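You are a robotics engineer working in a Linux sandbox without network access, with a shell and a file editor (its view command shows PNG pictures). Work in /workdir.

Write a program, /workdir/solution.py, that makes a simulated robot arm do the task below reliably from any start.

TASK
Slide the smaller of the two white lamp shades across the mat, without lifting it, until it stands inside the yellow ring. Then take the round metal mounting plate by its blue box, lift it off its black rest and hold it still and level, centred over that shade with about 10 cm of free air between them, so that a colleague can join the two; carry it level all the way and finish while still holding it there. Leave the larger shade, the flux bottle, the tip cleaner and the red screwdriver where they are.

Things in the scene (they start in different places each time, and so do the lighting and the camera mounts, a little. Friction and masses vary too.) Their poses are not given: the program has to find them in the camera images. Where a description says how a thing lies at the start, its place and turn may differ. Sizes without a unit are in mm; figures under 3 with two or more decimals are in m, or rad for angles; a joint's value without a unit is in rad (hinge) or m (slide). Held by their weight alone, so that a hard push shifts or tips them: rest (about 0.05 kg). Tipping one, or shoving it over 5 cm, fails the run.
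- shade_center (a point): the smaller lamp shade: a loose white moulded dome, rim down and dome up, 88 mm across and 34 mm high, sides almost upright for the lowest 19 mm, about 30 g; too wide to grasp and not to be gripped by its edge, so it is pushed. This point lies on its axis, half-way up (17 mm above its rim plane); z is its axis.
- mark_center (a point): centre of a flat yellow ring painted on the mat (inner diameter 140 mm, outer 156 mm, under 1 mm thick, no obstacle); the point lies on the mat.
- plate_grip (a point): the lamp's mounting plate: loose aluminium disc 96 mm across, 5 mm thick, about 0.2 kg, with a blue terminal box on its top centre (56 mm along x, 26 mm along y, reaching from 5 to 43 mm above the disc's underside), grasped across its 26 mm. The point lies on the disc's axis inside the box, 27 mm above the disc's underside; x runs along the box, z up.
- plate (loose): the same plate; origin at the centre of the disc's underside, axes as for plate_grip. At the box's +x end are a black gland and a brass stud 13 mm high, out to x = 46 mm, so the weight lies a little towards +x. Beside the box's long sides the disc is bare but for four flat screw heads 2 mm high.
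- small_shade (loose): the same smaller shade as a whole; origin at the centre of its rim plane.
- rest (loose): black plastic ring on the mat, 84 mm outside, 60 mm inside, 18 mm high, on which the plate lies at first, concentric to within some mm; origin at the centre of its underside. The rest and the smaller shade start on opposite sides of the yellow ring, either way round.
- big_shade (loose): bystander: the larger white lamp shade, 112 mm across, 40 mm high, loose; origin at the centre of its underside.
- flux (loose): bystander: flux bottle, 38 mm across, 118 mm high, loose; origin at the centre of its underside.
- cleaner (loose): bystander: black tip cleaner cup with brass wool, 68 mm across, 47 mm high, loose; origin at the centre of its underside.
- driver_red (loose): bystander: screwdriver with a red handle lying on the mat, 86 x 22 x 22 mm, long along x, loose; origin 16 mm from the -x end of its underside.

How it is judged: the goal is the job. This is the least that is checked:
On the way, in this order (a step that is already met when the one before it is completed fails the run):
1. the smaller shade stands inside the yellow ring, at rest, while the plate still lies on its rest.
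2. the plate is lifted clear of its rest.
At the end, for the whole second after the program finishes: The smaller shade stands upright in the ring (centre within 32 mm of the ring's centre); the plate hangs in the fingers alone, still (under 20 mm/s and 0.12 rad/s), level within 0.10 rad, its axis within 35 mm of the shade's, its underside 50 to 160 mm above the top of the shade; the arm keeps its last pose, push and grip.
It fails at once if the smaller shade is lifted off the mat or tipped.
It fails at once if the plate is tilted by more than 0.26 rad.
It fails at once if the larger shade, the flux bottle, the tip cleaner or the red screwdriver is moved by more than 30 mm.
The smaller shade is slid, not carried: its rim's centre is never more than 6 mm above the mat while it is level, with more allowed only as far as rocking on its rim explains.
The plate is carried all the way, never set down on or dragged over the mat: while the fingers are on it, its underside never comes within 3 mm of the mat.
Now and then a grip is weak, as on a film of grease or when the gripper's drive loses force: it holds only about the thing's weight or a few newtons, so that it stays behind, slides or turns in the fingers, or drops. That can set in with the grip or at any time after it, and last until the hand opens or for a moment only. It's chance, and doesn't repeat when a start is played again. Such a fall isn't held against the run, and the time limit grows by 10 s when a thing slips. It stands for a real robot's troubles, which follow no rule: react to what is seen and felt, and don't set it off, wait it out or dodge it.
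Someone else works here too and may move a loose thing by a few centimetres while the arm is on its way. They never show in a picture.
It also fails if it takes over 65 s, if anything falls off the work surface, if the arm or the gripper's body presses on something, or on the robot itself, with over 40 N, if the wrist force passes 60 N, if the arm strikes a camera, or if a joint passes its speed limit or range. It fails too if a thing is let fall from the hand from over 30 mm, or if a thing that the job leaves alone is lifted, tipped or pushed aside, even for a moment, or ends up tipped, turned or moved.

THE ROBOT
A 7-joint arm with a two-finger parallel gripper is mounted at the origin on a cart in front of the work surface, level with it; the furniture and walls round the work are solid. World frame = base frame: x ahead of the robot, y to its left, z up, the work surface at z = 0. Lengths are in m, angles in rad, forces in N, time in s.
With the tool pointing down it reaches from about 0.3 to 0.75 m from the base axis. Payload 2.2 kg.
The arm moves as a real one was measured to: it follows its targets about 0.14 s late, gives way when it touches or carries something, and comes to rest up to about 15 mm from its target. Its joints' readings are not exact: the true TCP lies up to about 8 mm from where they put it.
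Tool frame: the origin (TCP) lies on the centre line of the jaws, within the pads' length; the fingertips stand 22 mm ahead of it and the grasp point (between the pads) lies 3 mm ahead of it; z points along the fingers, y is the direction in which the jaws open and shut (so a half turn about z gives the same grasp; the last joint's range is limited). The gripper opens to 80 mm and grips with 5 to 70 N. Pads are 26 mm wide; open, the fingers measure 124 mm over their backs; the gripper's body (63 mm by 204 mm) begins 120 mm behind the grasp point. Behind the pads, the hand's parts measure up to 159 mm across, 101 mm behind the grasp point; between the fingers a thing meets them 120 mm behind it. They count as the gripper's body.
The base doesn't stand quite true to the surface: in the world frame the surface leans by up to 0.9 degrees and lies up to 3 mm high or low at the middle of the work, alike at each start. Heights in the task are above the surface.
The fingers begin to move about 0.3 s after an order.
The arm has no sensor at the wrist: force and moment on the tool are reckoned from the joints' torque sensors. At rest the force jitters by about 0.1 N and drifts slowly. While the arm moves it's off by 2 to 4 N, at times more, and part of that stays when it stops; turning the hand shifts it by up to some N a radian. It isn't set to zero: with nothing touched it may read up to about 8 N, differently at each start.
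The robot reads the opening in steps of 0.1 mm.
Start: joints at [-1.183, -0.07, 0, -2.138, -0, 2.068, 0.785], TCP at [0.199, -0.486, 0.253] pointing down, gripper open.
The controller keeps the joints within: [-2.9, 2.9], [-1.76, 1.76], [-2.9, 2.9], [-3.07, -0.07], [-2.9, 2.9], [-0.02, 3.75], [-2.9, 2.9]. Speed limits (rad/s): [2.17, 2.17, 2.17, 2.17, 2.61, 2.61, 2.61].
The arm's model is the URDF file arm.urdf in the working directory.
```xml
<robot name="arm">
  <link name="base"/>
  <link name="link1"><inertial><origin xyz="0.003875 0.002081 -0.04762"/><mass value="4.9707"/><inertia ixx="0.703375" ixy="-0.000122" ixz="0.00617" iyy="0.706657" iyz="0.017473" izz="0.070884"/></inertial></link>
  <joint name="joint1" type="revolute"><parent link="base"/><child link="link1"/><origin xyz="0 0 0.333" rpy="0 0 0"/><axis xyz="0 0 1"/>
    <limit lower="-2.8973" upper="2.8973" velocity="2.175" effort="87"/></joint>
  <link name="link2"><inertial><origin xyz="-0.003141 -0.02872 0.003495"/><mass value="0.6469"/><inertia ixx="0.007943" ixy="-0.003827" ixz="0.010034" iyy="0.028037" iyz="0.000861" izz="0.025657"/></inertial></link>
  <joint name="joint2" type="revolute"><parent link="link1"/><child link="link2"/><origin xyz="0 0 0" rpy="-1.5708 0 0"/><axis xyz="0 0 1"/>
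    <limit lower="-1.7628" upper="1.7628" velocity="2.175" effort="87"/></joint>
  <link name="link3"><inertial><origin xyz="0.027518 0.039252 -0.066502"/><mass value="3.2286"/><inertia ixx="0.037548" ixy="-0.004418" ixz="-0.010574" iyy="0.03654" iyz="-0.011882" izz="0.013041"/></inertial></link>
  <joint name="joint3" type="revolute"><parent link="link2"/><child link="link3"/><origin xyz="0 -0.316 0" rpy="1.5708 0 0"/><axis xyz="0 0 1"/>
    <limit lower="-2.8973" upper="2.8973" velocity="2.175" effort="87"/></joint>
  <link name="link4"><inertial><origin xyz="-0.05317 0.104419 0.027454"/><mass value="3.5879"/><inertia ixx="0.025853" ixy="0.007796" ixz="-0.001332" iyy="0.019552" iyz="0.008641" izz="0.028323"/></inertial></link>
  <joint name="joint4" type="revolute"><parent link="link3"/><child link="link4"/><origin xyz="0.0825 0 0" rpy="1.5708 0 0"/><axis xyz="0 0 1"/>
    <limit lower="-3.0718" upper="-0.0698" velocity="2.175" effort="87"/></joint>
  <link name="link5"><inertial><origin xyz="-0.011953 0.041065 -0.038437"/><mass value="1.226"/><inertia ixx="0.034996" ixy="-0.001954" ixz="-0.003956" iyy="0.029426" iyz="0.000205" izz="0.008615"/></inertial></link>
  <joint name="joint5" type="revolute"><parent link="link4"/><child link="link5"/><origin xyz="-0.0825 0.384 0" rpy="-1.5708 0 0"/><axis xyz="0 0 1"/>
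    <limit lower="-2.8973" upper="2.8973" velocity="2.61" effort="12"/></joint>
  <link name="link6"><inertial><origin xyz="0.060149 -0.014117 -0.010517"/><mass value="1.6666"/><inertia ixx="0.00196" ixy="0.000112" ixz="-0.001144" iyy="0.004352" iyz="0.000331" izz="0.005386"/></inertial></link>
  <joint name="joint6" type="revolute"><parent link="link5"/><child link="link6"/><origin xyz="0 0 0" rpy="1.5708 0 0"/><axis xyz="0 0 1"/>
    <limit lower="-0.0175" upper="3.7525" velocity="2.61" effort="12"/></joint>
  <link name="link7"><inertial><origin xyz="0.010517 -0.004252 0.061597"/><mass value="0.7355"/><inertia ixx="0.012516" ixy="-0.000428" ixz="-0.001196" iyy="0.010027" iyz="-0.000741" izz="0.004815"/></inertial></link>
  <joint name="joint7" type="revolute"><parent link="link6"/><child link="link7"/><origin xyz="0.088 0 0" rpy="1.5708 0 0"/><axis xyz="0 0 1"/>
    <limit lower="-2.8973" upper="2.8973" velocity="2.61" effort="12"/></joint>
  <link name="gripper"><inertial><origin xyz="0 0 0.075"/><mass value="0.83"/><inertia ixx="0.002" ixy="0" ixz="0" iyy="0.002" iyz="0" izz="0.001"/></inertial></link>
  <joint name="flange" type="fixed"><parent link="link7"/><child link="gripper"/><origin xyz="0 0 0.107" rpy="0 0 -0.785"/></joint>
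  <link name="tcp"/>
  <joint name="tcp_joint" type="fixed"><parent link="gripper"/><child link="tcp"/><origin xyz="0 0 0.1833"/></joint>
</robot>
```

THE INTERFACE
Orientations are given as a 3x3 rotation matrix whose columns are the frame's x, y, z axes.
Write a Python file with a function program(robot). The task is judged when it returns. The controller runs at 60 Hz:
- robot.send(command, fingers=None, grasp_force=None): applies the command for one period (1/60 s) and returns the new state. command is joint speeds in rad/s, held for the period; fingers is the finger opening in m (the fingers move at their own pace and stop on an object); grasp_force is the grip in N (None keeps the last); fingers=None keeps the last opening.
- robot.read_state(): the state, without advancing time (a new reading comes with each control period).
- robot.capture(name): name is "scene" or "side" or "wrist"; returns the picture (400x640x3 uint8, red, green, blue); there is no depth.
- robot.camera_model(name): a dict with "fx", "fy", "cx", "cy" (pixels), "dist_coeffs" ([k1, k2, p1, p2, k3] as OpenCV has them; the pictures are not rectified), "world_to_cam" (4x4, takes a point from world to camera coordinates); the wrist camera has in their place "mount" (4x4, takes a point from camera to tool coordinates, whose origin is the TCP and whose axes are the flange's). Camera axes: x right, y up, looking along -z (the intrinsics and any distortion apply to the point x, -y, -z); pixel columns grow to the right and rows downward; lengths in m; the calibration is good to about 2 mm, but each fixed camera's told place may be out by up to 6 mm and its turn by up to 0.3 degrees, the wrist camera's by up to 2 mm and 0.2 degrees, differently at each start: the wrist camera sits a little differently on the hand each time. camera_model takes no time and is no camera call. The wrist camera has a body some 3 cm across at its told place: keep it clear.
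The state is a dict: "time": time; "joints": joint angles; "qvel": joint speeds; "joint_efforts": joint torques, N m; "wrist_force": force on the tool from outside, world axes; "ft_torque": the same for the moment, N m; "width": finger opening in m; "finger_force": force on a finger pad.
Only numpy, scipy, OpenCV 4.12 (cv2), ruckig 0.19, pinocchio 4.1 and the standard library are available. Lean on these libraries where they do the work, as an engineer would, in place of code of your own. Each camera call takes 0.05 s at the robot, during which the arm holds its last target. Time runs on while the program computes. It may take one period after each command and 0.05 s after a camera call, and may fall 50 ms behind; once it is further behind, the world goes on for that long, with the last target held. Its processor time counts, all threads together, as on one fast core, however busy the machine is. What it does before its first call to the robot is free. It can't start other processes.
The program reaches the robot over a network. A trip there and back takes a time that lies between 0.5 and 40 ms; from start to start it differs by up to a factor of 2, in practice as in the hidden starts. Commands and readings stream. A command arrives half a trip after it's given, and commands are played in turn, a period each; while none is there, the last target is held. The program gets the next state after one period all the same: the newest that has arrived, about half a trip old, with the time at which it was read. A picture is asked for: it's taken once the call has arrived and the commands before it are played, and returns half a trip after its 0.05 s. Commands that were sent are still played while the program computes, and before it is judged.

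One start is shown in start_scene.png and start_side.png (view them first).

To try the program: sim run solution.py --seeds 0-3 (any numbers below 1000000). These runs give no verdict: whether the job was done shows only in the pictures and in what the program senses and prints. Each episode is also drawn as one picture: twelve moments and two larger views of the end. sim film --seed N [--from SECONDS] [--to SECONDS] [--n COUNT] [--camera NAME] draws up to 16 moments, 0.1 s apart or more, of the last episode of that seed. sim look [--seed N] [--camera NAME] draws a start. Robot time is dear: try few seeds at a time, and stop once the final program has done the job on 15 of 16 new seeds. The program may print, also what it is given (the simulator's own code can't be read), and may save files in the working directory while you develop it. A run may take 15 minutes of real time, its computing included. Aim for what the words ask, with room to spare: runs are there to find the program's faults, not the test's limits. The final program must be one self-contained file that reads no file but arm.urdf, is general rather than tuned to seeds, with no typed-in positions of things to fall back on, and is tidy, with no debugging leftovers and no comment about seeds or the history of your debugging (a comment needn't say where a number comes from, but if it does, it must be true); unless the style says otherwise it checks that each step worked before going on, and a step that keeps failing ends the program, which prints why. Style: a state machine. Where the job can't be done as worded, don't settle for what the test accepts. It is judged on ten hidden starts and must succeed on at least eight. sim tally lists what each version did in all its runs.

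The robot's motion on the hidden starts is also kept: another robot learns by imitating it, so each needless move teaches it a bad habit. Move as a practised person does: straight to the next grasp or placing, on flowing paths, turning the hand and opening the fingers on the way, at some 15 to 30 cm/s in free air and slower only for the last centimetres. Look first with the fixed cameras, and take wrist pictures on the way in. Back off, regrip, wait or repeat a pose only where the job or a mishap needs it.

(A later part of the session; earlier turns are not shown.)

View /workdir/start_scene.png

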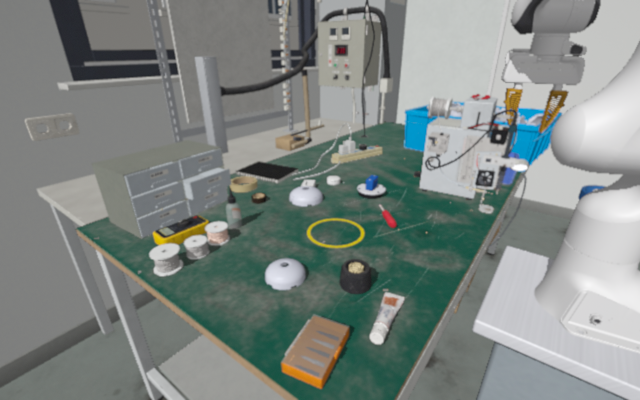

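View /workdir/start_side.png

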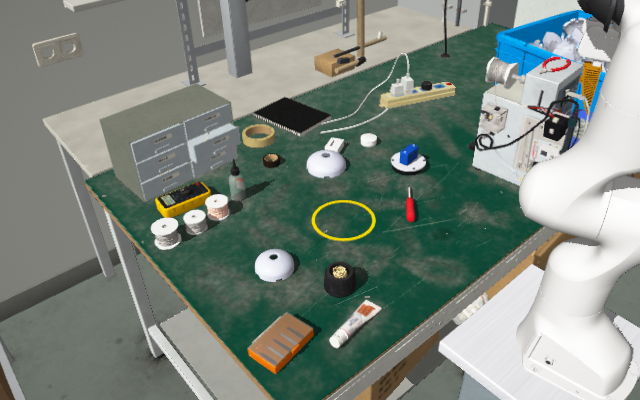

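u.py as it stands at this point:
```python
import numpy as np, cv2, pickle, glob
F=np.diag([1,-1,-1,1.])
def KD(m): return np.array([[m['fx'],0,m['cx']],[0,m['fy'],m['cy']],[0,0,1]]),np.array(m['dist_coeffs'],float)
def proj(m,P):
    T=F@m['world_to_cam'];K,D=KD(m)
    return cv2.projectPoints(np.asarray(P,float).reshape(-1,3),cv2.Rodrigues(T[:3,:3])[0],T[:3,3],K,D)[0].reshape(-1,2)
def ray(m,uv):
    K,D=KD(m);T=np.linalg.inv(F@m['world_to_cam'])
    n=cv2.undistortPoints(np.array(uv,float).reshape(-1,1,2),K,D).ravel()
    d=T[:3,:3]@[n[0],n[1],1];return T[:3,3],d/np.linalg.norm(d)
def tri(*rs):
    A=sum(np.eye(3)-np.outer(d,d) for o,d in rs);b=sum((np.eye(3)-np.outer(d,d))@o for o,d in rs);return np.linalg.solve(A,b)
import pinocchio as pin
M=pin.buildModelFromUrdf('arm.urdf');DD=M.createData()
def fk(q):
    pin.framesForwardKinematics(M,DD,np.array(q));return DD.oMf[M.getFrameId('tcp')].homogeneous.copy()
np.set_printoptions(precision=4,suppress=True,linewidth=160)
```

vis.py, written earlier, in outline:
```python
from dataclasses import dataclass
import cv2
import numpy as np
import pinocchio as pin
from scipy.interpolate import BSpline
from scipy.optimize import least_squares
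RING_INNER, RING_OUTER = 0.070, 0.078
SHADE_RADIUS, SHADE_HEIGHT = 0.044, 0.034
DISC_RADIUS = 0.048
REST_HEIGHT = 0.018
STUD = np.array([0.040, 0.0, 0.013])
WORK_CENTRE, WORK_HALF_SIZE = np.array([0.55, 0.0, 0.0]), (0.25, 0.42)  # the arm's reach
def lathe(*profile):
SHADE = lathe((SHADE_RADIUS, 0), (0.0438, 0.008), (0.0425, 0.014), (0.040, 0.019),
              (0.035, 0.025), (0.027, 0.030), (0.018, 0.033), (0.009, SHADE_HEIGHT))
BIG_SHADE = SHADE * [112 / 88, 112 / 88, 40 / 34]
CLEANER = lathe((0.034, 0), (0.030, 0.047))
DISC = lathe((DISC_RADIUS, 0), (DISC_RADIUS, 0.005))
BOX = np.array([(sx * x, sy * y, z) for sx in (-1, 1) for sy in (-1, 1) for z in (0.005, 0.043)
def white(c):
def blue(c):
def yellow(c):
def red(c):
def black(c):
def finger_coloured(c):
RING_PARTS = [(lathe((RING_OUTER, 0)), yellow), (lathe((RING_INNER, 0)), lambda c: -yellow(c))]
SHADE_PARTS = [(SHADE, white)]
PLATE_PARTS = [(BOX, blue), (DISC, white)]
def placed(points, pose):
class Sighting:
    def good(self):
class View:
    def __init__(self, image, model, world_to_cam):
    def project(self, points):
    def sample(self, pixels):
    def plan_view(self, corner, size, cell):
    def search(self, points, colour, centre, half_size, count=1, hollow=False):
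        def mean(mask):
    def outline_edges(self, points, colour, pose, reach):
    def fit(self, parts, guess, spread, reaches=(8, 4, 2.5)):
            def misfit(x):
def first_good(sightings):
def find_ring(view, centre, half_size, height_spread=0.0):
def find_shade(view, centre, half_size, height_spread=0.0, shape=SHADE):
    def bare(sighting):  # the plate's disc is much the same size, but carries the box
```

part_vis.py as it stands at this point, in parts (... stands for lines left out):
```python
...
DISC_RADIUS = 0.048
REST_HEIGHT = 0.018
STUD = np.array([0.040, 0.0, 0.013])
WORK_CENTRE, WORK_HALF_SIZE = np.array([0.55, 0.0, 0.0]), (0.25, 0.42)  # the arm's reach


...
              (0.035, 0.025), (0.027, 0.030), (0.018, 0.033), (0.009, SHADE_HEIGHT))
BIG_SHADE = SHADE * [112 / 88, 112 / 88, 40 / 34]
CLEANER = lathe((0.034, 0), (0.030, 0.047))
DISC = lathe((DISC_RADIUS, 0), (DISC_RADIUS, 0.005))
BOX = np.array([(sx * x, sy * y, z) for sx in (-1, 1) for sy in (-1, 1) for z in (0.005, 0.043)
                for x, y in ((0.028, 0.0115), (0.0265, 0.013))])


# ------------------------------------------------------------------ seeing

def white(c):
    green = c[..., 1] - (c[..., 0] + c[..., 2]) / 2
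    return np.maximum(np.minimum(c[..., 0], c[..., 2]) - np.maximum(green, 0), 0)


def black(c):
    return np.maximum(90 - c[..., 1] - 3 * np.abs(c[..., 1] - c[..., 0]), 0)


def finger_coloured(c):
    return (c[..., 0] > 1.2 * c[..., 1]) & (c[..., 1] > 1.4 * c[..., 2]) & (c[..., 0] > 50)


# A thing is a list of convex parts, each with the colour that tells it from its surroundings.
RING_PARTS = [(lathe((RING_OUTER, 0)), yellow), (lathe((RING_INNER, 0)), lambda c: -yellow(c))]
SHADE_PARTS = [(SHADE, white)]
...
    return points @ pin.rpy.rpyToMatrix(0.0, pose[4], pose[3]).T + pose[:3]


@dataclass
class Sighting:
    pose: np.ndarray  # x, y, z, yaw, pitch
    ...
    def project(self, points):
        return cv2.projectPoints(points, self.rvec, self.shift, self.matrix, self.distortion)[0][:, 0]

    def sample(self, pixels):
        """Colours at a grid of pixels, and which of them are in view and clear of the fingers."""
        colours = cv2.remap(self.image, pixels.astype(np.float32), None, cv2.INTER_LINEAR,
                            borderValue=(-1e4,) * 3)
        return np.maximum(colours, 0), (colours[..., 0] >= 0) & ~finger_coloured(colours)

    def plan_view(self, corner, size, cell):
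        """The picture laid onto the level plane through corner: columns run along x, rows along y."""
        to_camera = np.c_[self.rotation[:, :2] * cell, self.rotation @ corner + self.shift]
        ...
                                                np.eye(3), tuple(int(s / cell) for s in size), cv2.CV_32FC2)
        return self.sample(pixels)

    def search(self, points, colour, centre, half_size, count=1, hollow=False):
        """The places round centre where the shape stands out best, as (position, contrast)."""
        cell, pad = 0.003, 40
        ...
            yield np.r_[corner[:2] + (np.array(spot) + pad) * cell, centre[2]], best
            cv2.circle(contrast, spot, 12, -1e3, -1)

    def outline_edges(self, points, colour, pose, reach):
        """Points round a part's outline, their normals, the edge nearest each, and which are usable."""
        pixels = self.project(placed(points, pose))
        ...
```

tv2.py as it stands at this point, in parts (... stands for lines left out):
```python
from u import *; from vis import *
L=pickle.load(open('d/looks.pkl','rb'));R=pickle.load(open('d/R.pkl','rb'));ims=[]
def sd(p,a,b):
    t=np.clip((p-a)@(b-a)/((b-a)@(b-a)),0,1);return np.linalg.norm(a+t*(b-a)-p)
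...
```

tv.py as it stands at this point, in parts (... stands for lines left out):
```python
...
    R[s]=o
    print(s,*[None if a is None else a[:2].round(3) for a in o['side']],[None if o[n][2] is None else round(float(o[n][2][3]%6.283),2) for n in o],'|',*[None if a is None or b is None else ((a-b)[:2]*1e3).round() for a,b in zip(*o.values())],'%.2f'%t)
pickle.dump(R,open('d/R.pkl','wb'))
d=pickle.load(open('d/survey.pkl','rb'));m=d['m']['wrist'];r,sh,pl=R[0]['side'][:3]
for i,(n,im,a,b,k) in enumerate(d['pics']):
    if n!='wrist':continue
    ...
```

```bash
cd /workdir; python3 - <<'E'
s=open('part_vis.py').read()
def rep(a,b):
    global s
    assert a in s,a
    s=s.replace(a,b)
rep('''def finger_coloured(c):
    return (c[..., 0] > 1.2 * c[..., 1]) & (c[..., 1] > 1.4 * c[..., 2]) & (c[..., 0] > 50)


''','')
rep('''                            borderValue=(-1e4,) * 3)
        return np.maximum(colours, 0), (colours[..., 0] >= 0) & ~finger_coloured(colours)
''','''                            borderValue=HIDDEN)
        return np.maximum(colours, 0), colours[..., 0] >= 0
''')
rep("and which of them are in view and clear of the fingers","and which of them are in view")
rep('''    def sample(self''','''    def hide(self, points):
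        """Leave out of all further use what a convex body covers in the picture."""
        hull = cv2.convexHull(np.rint(self.project(points)).astype(np.int32))
        cv2.fillConvexPoly(self.image, hull, HIDDEN)

    def sample(self''')
rep('''def white(c)''','''HIDDEN = (-1e6,) * 3


def white(c)''')
rep('''DISC = lathe''','''FLUX_CAP = lathe((0.010, 0.078), (0.010, 0.092), (0.002, 0.118))
DISC = lathe''')
rep('''(0.0265, 0.013))])
''','''(0.0265, 0.013))])
# What the wrist camera sees of one finger, in the tool frame, y counted from its pad.
FINGER = np.array([(x, y, z) for x in (-0.015, 0.015) for y, z in
                   ((-0.002, 0.024), (0.005, 0.024), (0.028, -0.045), (0.033, -0.080), (-0.002, -0.080))])
''')
a=s.index("    def search(");b=s.index("    def outline_edges")
s=s[:a]+'''    def contrast(self, points, colour, centre, half_size, hollow=False):
        """How well the shape stands out from its surroundings, on a grid of places round centre."""
        level = centre[2] + points[:, 2].mean()
        rays = points + centre - self.eye
        outline = (self.eye + rays * (level - self.eye[2]) / rays[:, 2:] - centre)[:, :2] / CELL
        pad = int(np.abs(outline).max()) + 6
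        hull = cv2.convexHull(np.rint(outline + pad).astype(np.int32))
        inside = cv2.drawContours(np.zeros((2 * pad + 1,) * 2, np.float32), [hull], 0, 1, 2 if hollow else -1)
        border = cv2.dilate(inside, np.ones((7, 7))) - inside
        colours, clear = self.plan_view(np.r_[centre[:2], level], np.add(half_size, pad * CELL))
        clear = clear.astype(np.float32)
        value = colour(colours) * clear

        def mean(mask):
            area = cv2.matchTemplate(clear, mask, cv2.TM_CCORR)
            return cv2.matchTemplate(value, mask, cv2.TM_CCORR) / np.maximum(area, 0.25 * mask.sum())

        return mean(inside) - mean(border)

    def search(self, points, colour, centre, half_size, count=1, hollow=False):
        """The places round centre where the shape stands out best, as (position, contrast)."""
        return peaks(self.contrast(points, colour, centre, half_size, hollow), centre, count)

'''+s[b:]
a=s.index("    def plan_view(");b=s.index("    def contrast")
s=s[:a]+'''    def plan_view(self, centre, half_size):
        """The picture laid onto the level plane through centre: columns run along x, rows along y."""
        cells = np.rint(np.broadcast_to(half_size, 2) / CELL).astype(int)
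        corner = centre - np.r_[cells * CELL, 0]
        to_camera = np.c_[self.rotation[:, :2] * CELL, self.rotation @ corner + self.shift]
        pixels, _ = cv2.initUndistortRectifyMap(self.matrix, self.distortion, np.linalg.inv(to_camera),
                                                np.eye(3), (2 * cells + 1).tolist(), cv2.CV_32FC2)
        return self.sample(pixels)

'''+s[b:]
rep('''HIDDEN = (-1e6,) * 3
''','''HIDDEN = (-1e6,) * 3  # marks pixels that are not to be used
CELL = 0.003          # grid size of plan views
''')
rep('''@dataclass''','''def grid_to_world(cells, grid, centre):
    """x and y of the (column, row) cells of a plan view round centre."""
    return centre[:2] + (np.asarray(cells) - np.array(grid.shape[1::-1]) // 2) * CELL


def peaks(grid, centre, count):
    for _ in range(count):
        _, best, _, cell = cv2.minMaxLoc(grid)
        yield np.r_[grid_to_world(cell, grid, centre), centre[2]], best
        cv2.circle(grid, cell, 12, -1e3, -1)


@dataclass''')
rep("(0.25, 0.42)","(0.252, 0.45)")
s+='''def find_screwdriver(view):
    """Circles (x, y, radius) that cover the red handle and the blade."""
    centre = WORK_CENTRE + [0, 0, 0.011]
    spot, _ = next(view.search(lathe((0.012, 0)), red, centre, WORK_HALF_SIZE))
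    redness = red(view.plan_view(spot, 0.09)[0])
    handle = grid_to_world(np.argwhere(redness >= 0.3 * redness.max())[:, ::-1], redness, spot)
    middle = handle.mean(axis=0)
    axis = np.linalg.svd(handle - middle, full_matrices=False)[2][0]

    def shine(line):
        strip = [view.plan_view(np.r_[point, centre[2]], 0.006)[0] for point in line]
        return np.median([white(patch).max() for patch in strip])

    blade = max((middle + np.outer(np.linspace(0.05, 0.09, 7), end * axis) for end in (-1, 1)), key=shine)
    handle = middle + np.outer(np.linspace(-0.035, 0.035, 7), axis)
    return np.r_[np.c_[handle, np.full(7, 0.011)], np.c_[blade, np.full(7, 0.003)]]


def find_obstacles(view, other, other_offset, ring, shade, plate):
    """Circles (x, y, radius) that cover what stands on the mat besides the shade and the plate.
    The other fixed view, which sees things displaced by other_offset, confirms the dark ones."""
    circles = [find_screwdriver(view)]
    view.hide(placed(lathe((0.055, -0.003), (0.050, 0.040)), shade))
    view.hide(placed(lathe((0.058, -REST_HEIGHT), (0.058, 0.008), (0.038, 0.048)), plate))
    for shape, radius in ((CLEANER, 0.034), (FLUX_CAP, 0.030)):
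        grids = [v.contrast(shape, black, WORK_CENTRE + offset, WORK_HALF_SIZE)
                 for v, offset in ((view, 0), (other, other_offset))]
        spot, _ = next(peaks(np.maximum(grids[0], 0) * np.maximum(grids[1], 0), WORK_CENTRE, 1))
        circles.append(np.r_[spot[:2], radius])
        view.hide(shape * [1.2, 1.2, 1] + spot)
    centre = WORK_CENTRE + [0, 0, 0.012]
    colours, _ = view.plan_view(centre, WORK_HALF_SIZE)
    whiteness = white(colours)
    clutter = (whiteness > 0.72 * np.percentile(whiteness, 99)) | (colours[..., 0] > 1.5 * colours[..., 2] + 10)
    clutter = cv2.morphologyEx(clutter.astype(np.uint8), cv2.MORPH_OPEN, np.ones((3, 3)))
    spots = grid_to_world(np.argwhere(clutter)[:, ::-1], clutter, centre)
    spots = spots[np.linalg.norm(spots - ring[:2], axis=1) > RING_OUTER + 0.025]
    return np.vstack(circles + [np.c_[spots, np.zeros(len(spots))]])


# ------------------------------------------------------------------ planning the push

FORK_OPENING = 0.050
FORK_REACH = 0.048   # from the TCP to the centre of the shade when it lies against both fingers
RUN_UP = 0.018       # the fingers come down this far short of touching
GOOD_GAP = 0.025     # wanted between anything that moves and anything that should not


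class Clearance:
    """Distance from points on the mat to the nearest of some circles."""

    def __init__(self, circles):
        self.corner = WORK_CENTRE[:2] - WORK_HALF_SIZE - 0.05
        free = np.ones(self.cells(2 * WORK_CENTRE[:2] - self.corner)[::-1], np.uint8)
        for cell, radius in zip(self.cells(circles[:, :2]).tolist(), circles[:, 2]):
            cv2.circle(free, cell, round(radius / CELL), 0, -1)
        self.distance = cv2.distanceTransform(free, cv2.DIST_L2, cv2.DIST_MASK_PRECISE).T * CELL

    def cells(self, points):
        return np.rint((points - self.corner) / CELL).astype(int)

    def crowding(self, points, radius):
        """0 for a disc with a good gap all round, 1 where it touches, and more where it overlaps."""
        cells = np.clip(self.cells(points), 0, np.array(self.distance.shape) - 1)
        gap = self.distance[cells[..., 0], cells[..., 1]] - radius
        return np.maximum(1 - gap / GOOD_GAP, 0) ** 2


def plan_push(shade, ring, circles):
    """The TCP's track (x, y, heading) that pushes the shade into the ring: straight to the
    centre where there is room, otherwise bent, or ending a little off centre."""
    clearance = Clearance(circles)
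    steps = np.linspace(-1, 1, 15)
    pairs = np.stack(np.meshgrid(steps, steps), axis=-1).reshape(-1, 2)
    offsets = pairs[np.linalg.norm(pairs, axis=1) <= 1]
    goals = ring[:2] + 0.014 * offsets
    goal = goals[np.argmin(clearance.crowding(goals, SHADE_RADIUS) + 0.2 * (offsets ** 2).sum(axis=1))]

    chord = goal - shade[:2]
    sideways = np.pad(0.45 * pairs, ((0, 0), (1, 1)))
    controls = shade[:2] + np.linspace(0, 1, 4)[:, None] * chord + sideways[..., None] * chord[::-1] * [-1, 1]
    curves = BSpline([0] * 4 + [1] * 4, controls, 3, axis=1)
    stations = np.linspace(0, 1, 25)
    centres, ahead = curves(stations), curves(stations, nu=1)
    ahead /= np.linalg.norm(ahead, axis=-1, keepdims=True)
    tracks = centres - FORK_REACH * ahead
    tracks = np.concatenate([tracks[:, :1] - RUN_UP * ahead[:, :1], tracks], axis=1)
    ahead = np.concatenate([ahead[:, :1], ahead], axis=1)
    headings = np.unwrap(np.arctan2(ahead[..., 1], ahead[..., 0]))
    to_finger = (FORK_OPENING / 2 + 0.004) * ahead[..., ::-1] * [-1, 1]

    cost = 3 * (np.diff(headings) ** 2).sum(axis=1)
    for points, radius in ((centres, SHADE_RADIUS), (tracks + to_finger, 0.014), (tracks - to_finger, 0.014)):
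        crowding = clearance.crowding(points, radius)
        cost += crowding.max(axis=1) + 2 * crowding.mean(axis=1)
    best = cost.argmin()
    return np.c_[tracks[best], headings[best]]


'''
rep("return np.maximum(90 - c[..., 1] - 3 * np.abs(c[..., 1] - c[..., 0]), 0)","return np.maximum(100 - c[..., 1] - np.abs(c[..., 1] - c[..., 0]), 0)")
open('part_vis.py','w').write(s)
E
cat part_head.py part_vis.py > vis.py; cat > tv2.py <<'E'
from u import *; from vis import *; import time
L=pickle.load(open('d/looks.pkl','rb'));ims=[]
for s in L:
    v,w=[View(im,m,m['world_to_cam']) for im,m in (L[s]['side'],L[s]['scene'])]
    c=WORK_CENTRE+[0,0,.008];p=cv2.resize(v.plan_view(c,WORK_HALF_SIZE)[0].astype('u1')[...,::-1],None,fx=1.5,fy=1.5)
    t=time.time()
    r,r2,sh,pl=find_ring(v,WORK_CENTRE,WORK_HALF_SIZE),find_ring(w,WORK_CENTRE,WORK_HALF_SIZE),find_shade(v,WORK_CENTRE,WORK_HALF_SIZE),find_plate(v,WORK_CENTRE+[0,0,.018],WORK_HALF_SIZE)
    ob=find_obstacles(v,w,(r2-r)[:3],r,sh,pl);t1=time.time();tr=plan_push(sh,r,np.vstack([ob,np.r_[pl[:2],.048]]))
    print(s,ob[14,:2],ob[15,:2],len(ob),np.degrees(tr[[0,12,-1],2]).round(),'%.3f %.3f'%(t1-t,time.time()-t1))
    px=lambda a:tuple(((a[:2]-c[:2]+WORK_HALF_SIZE)/.002).astype(int).tolist())
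    for o in ob:cv2.circle(p,px(o),int(o[2]/.002),(255,0,255))
    for i,k in enumerate(tr):
        u=np.array([np.cos(k[2]),np.sin(k[2])]);n=u[::-1]*[-1,1]
        for e in(-1,1):cv2.circle(p,px(k[:2]+.048*u+e*n*.044),1,(255,255,0))
        if i==0:
            for e in(-1,1):cv2.circle(p,px(k[:2]+e*n*.029),7,(0,160,255))
    cv2.circle(p,px(k[:2]+.048*u),22,(255,255,0));cv2.putText(p,str(s),(100,20),0,.7,(0,0,255),2);ims.append(p)
for k in(0,1):cv2.imwrite(['m.png','m2.png'][k],np.vstack([np.hstack((ims+ims)[i:i+8]) for i in range(32*k,32*k+32,8)]))
d=pickle.load(open('d/survey.pkl','rb'));m=d['m']['wrist'];o=[]
for i in(14,22):
    n,im,a,b,k=d['pics'][i];v=View(im,m,np.linalg.inv(m['mount']))
    for e in(-1,1):v.hide((FINGER+[0,a['width']/2,0])*[1,e,1])
    im=im.copy();im[v.image[...,0]<0,2]=200;o.append(im[...,::-1])
cv2.imwrite('m3.png',np.hstack(o))
t=np.array([l[2]['time'] for l in d['log']]);Q=np.array([l[1] for l in d['log']]);q=np.array([l[2]['joints'] for l in d['log']]);V=np.array([l[2]['qvel'] for l in d['log']])
for j in range(7):print(j,np.linalg.lstsq(np.c_[V[:,j],np.tanh(V/.01),np.ones(len(t))],(Q-q)[:,j])[0])
E
python3 tv2.py
```

View /workdir/m.png

View /workdir/m2.png

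View /workdir/m3.png

```text
0 [0.43  0.189] [0.688 0.207] 3477 [-90. -90. -90.] 0.114 0.009
1 [0.421 0.21 ] [0.736 0.141] 3178 [-94. -84. -72.] 0.093 0.008
2 [0.424 0.174] [0.742 0.189] 5043 [-118. -118. -118.] 0.093 0.011
3 [0.4   0.156] [0.739 0.177] 3248 [-114. -114. -114.] 0.092 0.008
4 [0.406 0.207] [0.781 0.21 ] 3241 [-84. -84. -84.] 0.091 0.008
5 [0.433 0.171] [0.706 0.162] 3049 [56. 56. 56.] 0.088 0.007
6 [0.43  0.174] [0.745 0.12 ] 3319 [86. 92. 65.] 0.091 0.008
7 [0.385 0.138] [0.736 0.186] 2917 [-59. -59. -59.] 0.093 0.007
8 [0.427 0.15 ] [0.706 0.138] 3129 [61. 61. 61.] 0.092 0.007
9 [0.373 0.165] [0.763 0.177] 3348 [14. 86. 57.] 0.089 0.008
10 [0.415 0.213] [0.73  0.168] 3379 [-93. -93. -93.] 0.091 0.008
11 [0.385 0.156] [0.706 0.186] 5226 [98. 98. 98.] 0.096 0.011
12 [0.409 0.165] [0.769 0.165] 3141 [ -33.  -70. -100.] 0.095 0.008
13 [0.424 0.177] [0.763 0.192] 3233 [-103. -103. -103.] 0.096 0.008
14 [0.364 0.132] [0.748 0.165] 3336 [124. 124. 124.] 0.091 0.008
15 [0.412 0.165] [0.736 0.195] 3064 [92. 92. 92.] 0.093 0.008
16 [0.373 0.177] [0.709 0.135] 3083 [-82. -69. -71.] 0.091 0.008
17 [0.37  0.165] [0.709 0.183] 3572 [105. 105. 105.] 0.090 0.008
18 [0.358 0.132] [0.703 0.204] 3381 [101.  78.  68.] 0.090 0.008
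19 [0.373 0.144] [0.706 0.15 ] 3143 [116. 116. 116.] 0.090 0.008
20 [0.4   0.192] [0.7   0.207] 3304 [116. 116. 116.] 0.088 0.008
21 [0.376 0.216] [0.739 0.15 ] 3107 [109. 109. 109.] 0.086 0.007
22 [0.427 0.243] [0.718 0.141] 2942 [ 52. 108. 122.] 0.086 0.007
23 [0.403 0.183] [0.721 0.15 ] 5231 [-90. -90. -90.] 0.084 0.011
24 [0.373 0.168] [0.745 0.168] 2567 [-81. -81. -81.] 0.083 0.007
25 [0.376 0.213] [0.685 0.18 ] 3071 [-97. -97. -97.] 0.083 0.007
26 [0.331 0.141] [0.727 0.168] 3235 [108. 108. 108.] 0.084 0.007
27 [0.436 0.174] [0.718 0.102] 2971 [-88. -88. -88.] 0.083 0.007
28 [0.442 0.195] [0.739 0.123] 2907 [-102. -102. -102.] 0.084 0.007
29 [0.394 0.219] [0.742 0.141] 3420 [-113. -113. -113.] 0.084 0.008
30 [0.415 0.246] [0.703 0.174] 3156 [89. 79. 67.] 0.082 0.008
31 [0.418 0.159] [0.694 0.207] 3065 [-99. -99. -99.] 0.085 0.007
32 [0.451 0.162] [0.766 0.12 ] 2848 [109. 109. 109.] 0.083 0.007
33 [0.4   0.192] [0.679 0.162] 2752 [-97. -97. -97.] 0.084 0.007
34 [0.439 0.144] [0.703 0.18 ] 2967 [128. 128. 128.] 0.082 0.007
35 [0.385 0.18 ] [0.715 0.129] 3583 [ 65.  85. 108.] 0.081 0.008
36 [0.385 0.18 ] [0.763 0.138] 3169 [-96. -96. -96.] 0.083 0.008
37 [0.4   0.144] [0.766 0.165] 3309 [-87. -87. -87.] 0.082 0.008
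38 [0.382 0.162] [0.7  0.15] 3516 [113. 113. 113.] 0.083 0.008
39 [0.397 0.213] [0.712 0.135] 3164 [121. 121. 121.] 0.083 0.008
40 [0.409 0.147] [0.709 0.171] 3201 [111.  73.  43.] 0.084 0.007
41 [0.418 0.204] [0.745 0.171] 3033 [58. 81. 90.] 0.085 0.007
42 [0.364 0.147] [0.721 0.204] 3145 [-97. -97. -97.] 0.086 0.008
43 [0.391 0.132] [0.772 0.156] 3293 [-81. -81. -81.] 0.084 0.008
44 [0.391 0.24 ] [0.718 0.177] 3124 [-97. -97. -97.] 0.088 0.007
45 [0.34  0.153] [0.7  0.18] 4820 [ 84.  94. 106.] 0.083 0.010
46 [0.394 0.189] [0.736 0.171] 3002 [-77. -77. -77.] 0.082 0.007
47 [0.451 0.207] [0.688 0.159] 3107 [-103. -103. -103.] 0.084 0.007
48 [0.373 0.192] [0.769 0.192] 3340 [113. 113. 113.] 0.083 0.008
49 [0.439 0.198] [0.748 0.123] 2623 [-113. -113. -113.] 0.083 0.007
50 [0.406 0.219] [0.682 0.225] 3612 [112. 112. 112.] 0.083 0.008
51 [0.382 0.192] [0.694 0.129] 3442 [ 48.  75. 108.] 0.085 0.008
52 [0.37  0.246] [0.736 0.195] 5386 [-81. -71. -59.] 0.084 0.011
53 [0.418 0.201] [0.673 0.162] 3262 [123. 123. 123.] 0.085 0.008
54 [0.427 0.228] [0.763 0.123] 3335 [93. 93. 93.] 0.093 0.008
55 [0.412 0.177] [0.736 0.171] 3115 [90. 90. 90.] 0.090 0.008
56 [0.406 0.189] [0.739 0.168] 3127 [-97. -97. -97.] 0.089 0.008
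57 [0.376 0.156] [0.745 0.183] 3530 [131. 121. 109.] 0.089 0.009
58 [0.433 0.189] [0.676 0.213] 3434 [107. 107. 107.] 0.090 0.008
59 [0.34  0.114] [0.673 0.159] 3380 [30. 98. 83.] 0.088 0.008
0 [ 0.1477  0.0085  0.0006  0.004   0.0002  0.003   0.0001  0.0003 -0.0026]
1 [ 0.1554  0.0021  0.017  -0.0013  0.0106 -0.     -0.001  -0.0016 -0.0096]
2 [-0.0591 -0.0099  0.0005  0.0069 -0.0016 -0.0006 -0.0026  0.0013  0.0028]
3 [ 0.1554  0.0019  0.015  -0.0018  0.0191  0.0003 -0.0007 -0.001  -0.0036]
4 [ 0.0089  0.      0.     -0.      0.     -0.0001 -0.     -0.     -0.    ]
5 [ 0.106   0.0008  0.0017  0.0014 -0.0131 -0.0013  0.0086  0.0002 -0.0021]
6 [ 0.1482 -0.001   0.0015  0.0018  0.0012  0.0047  0.0006  0.0163  0.0003]
```

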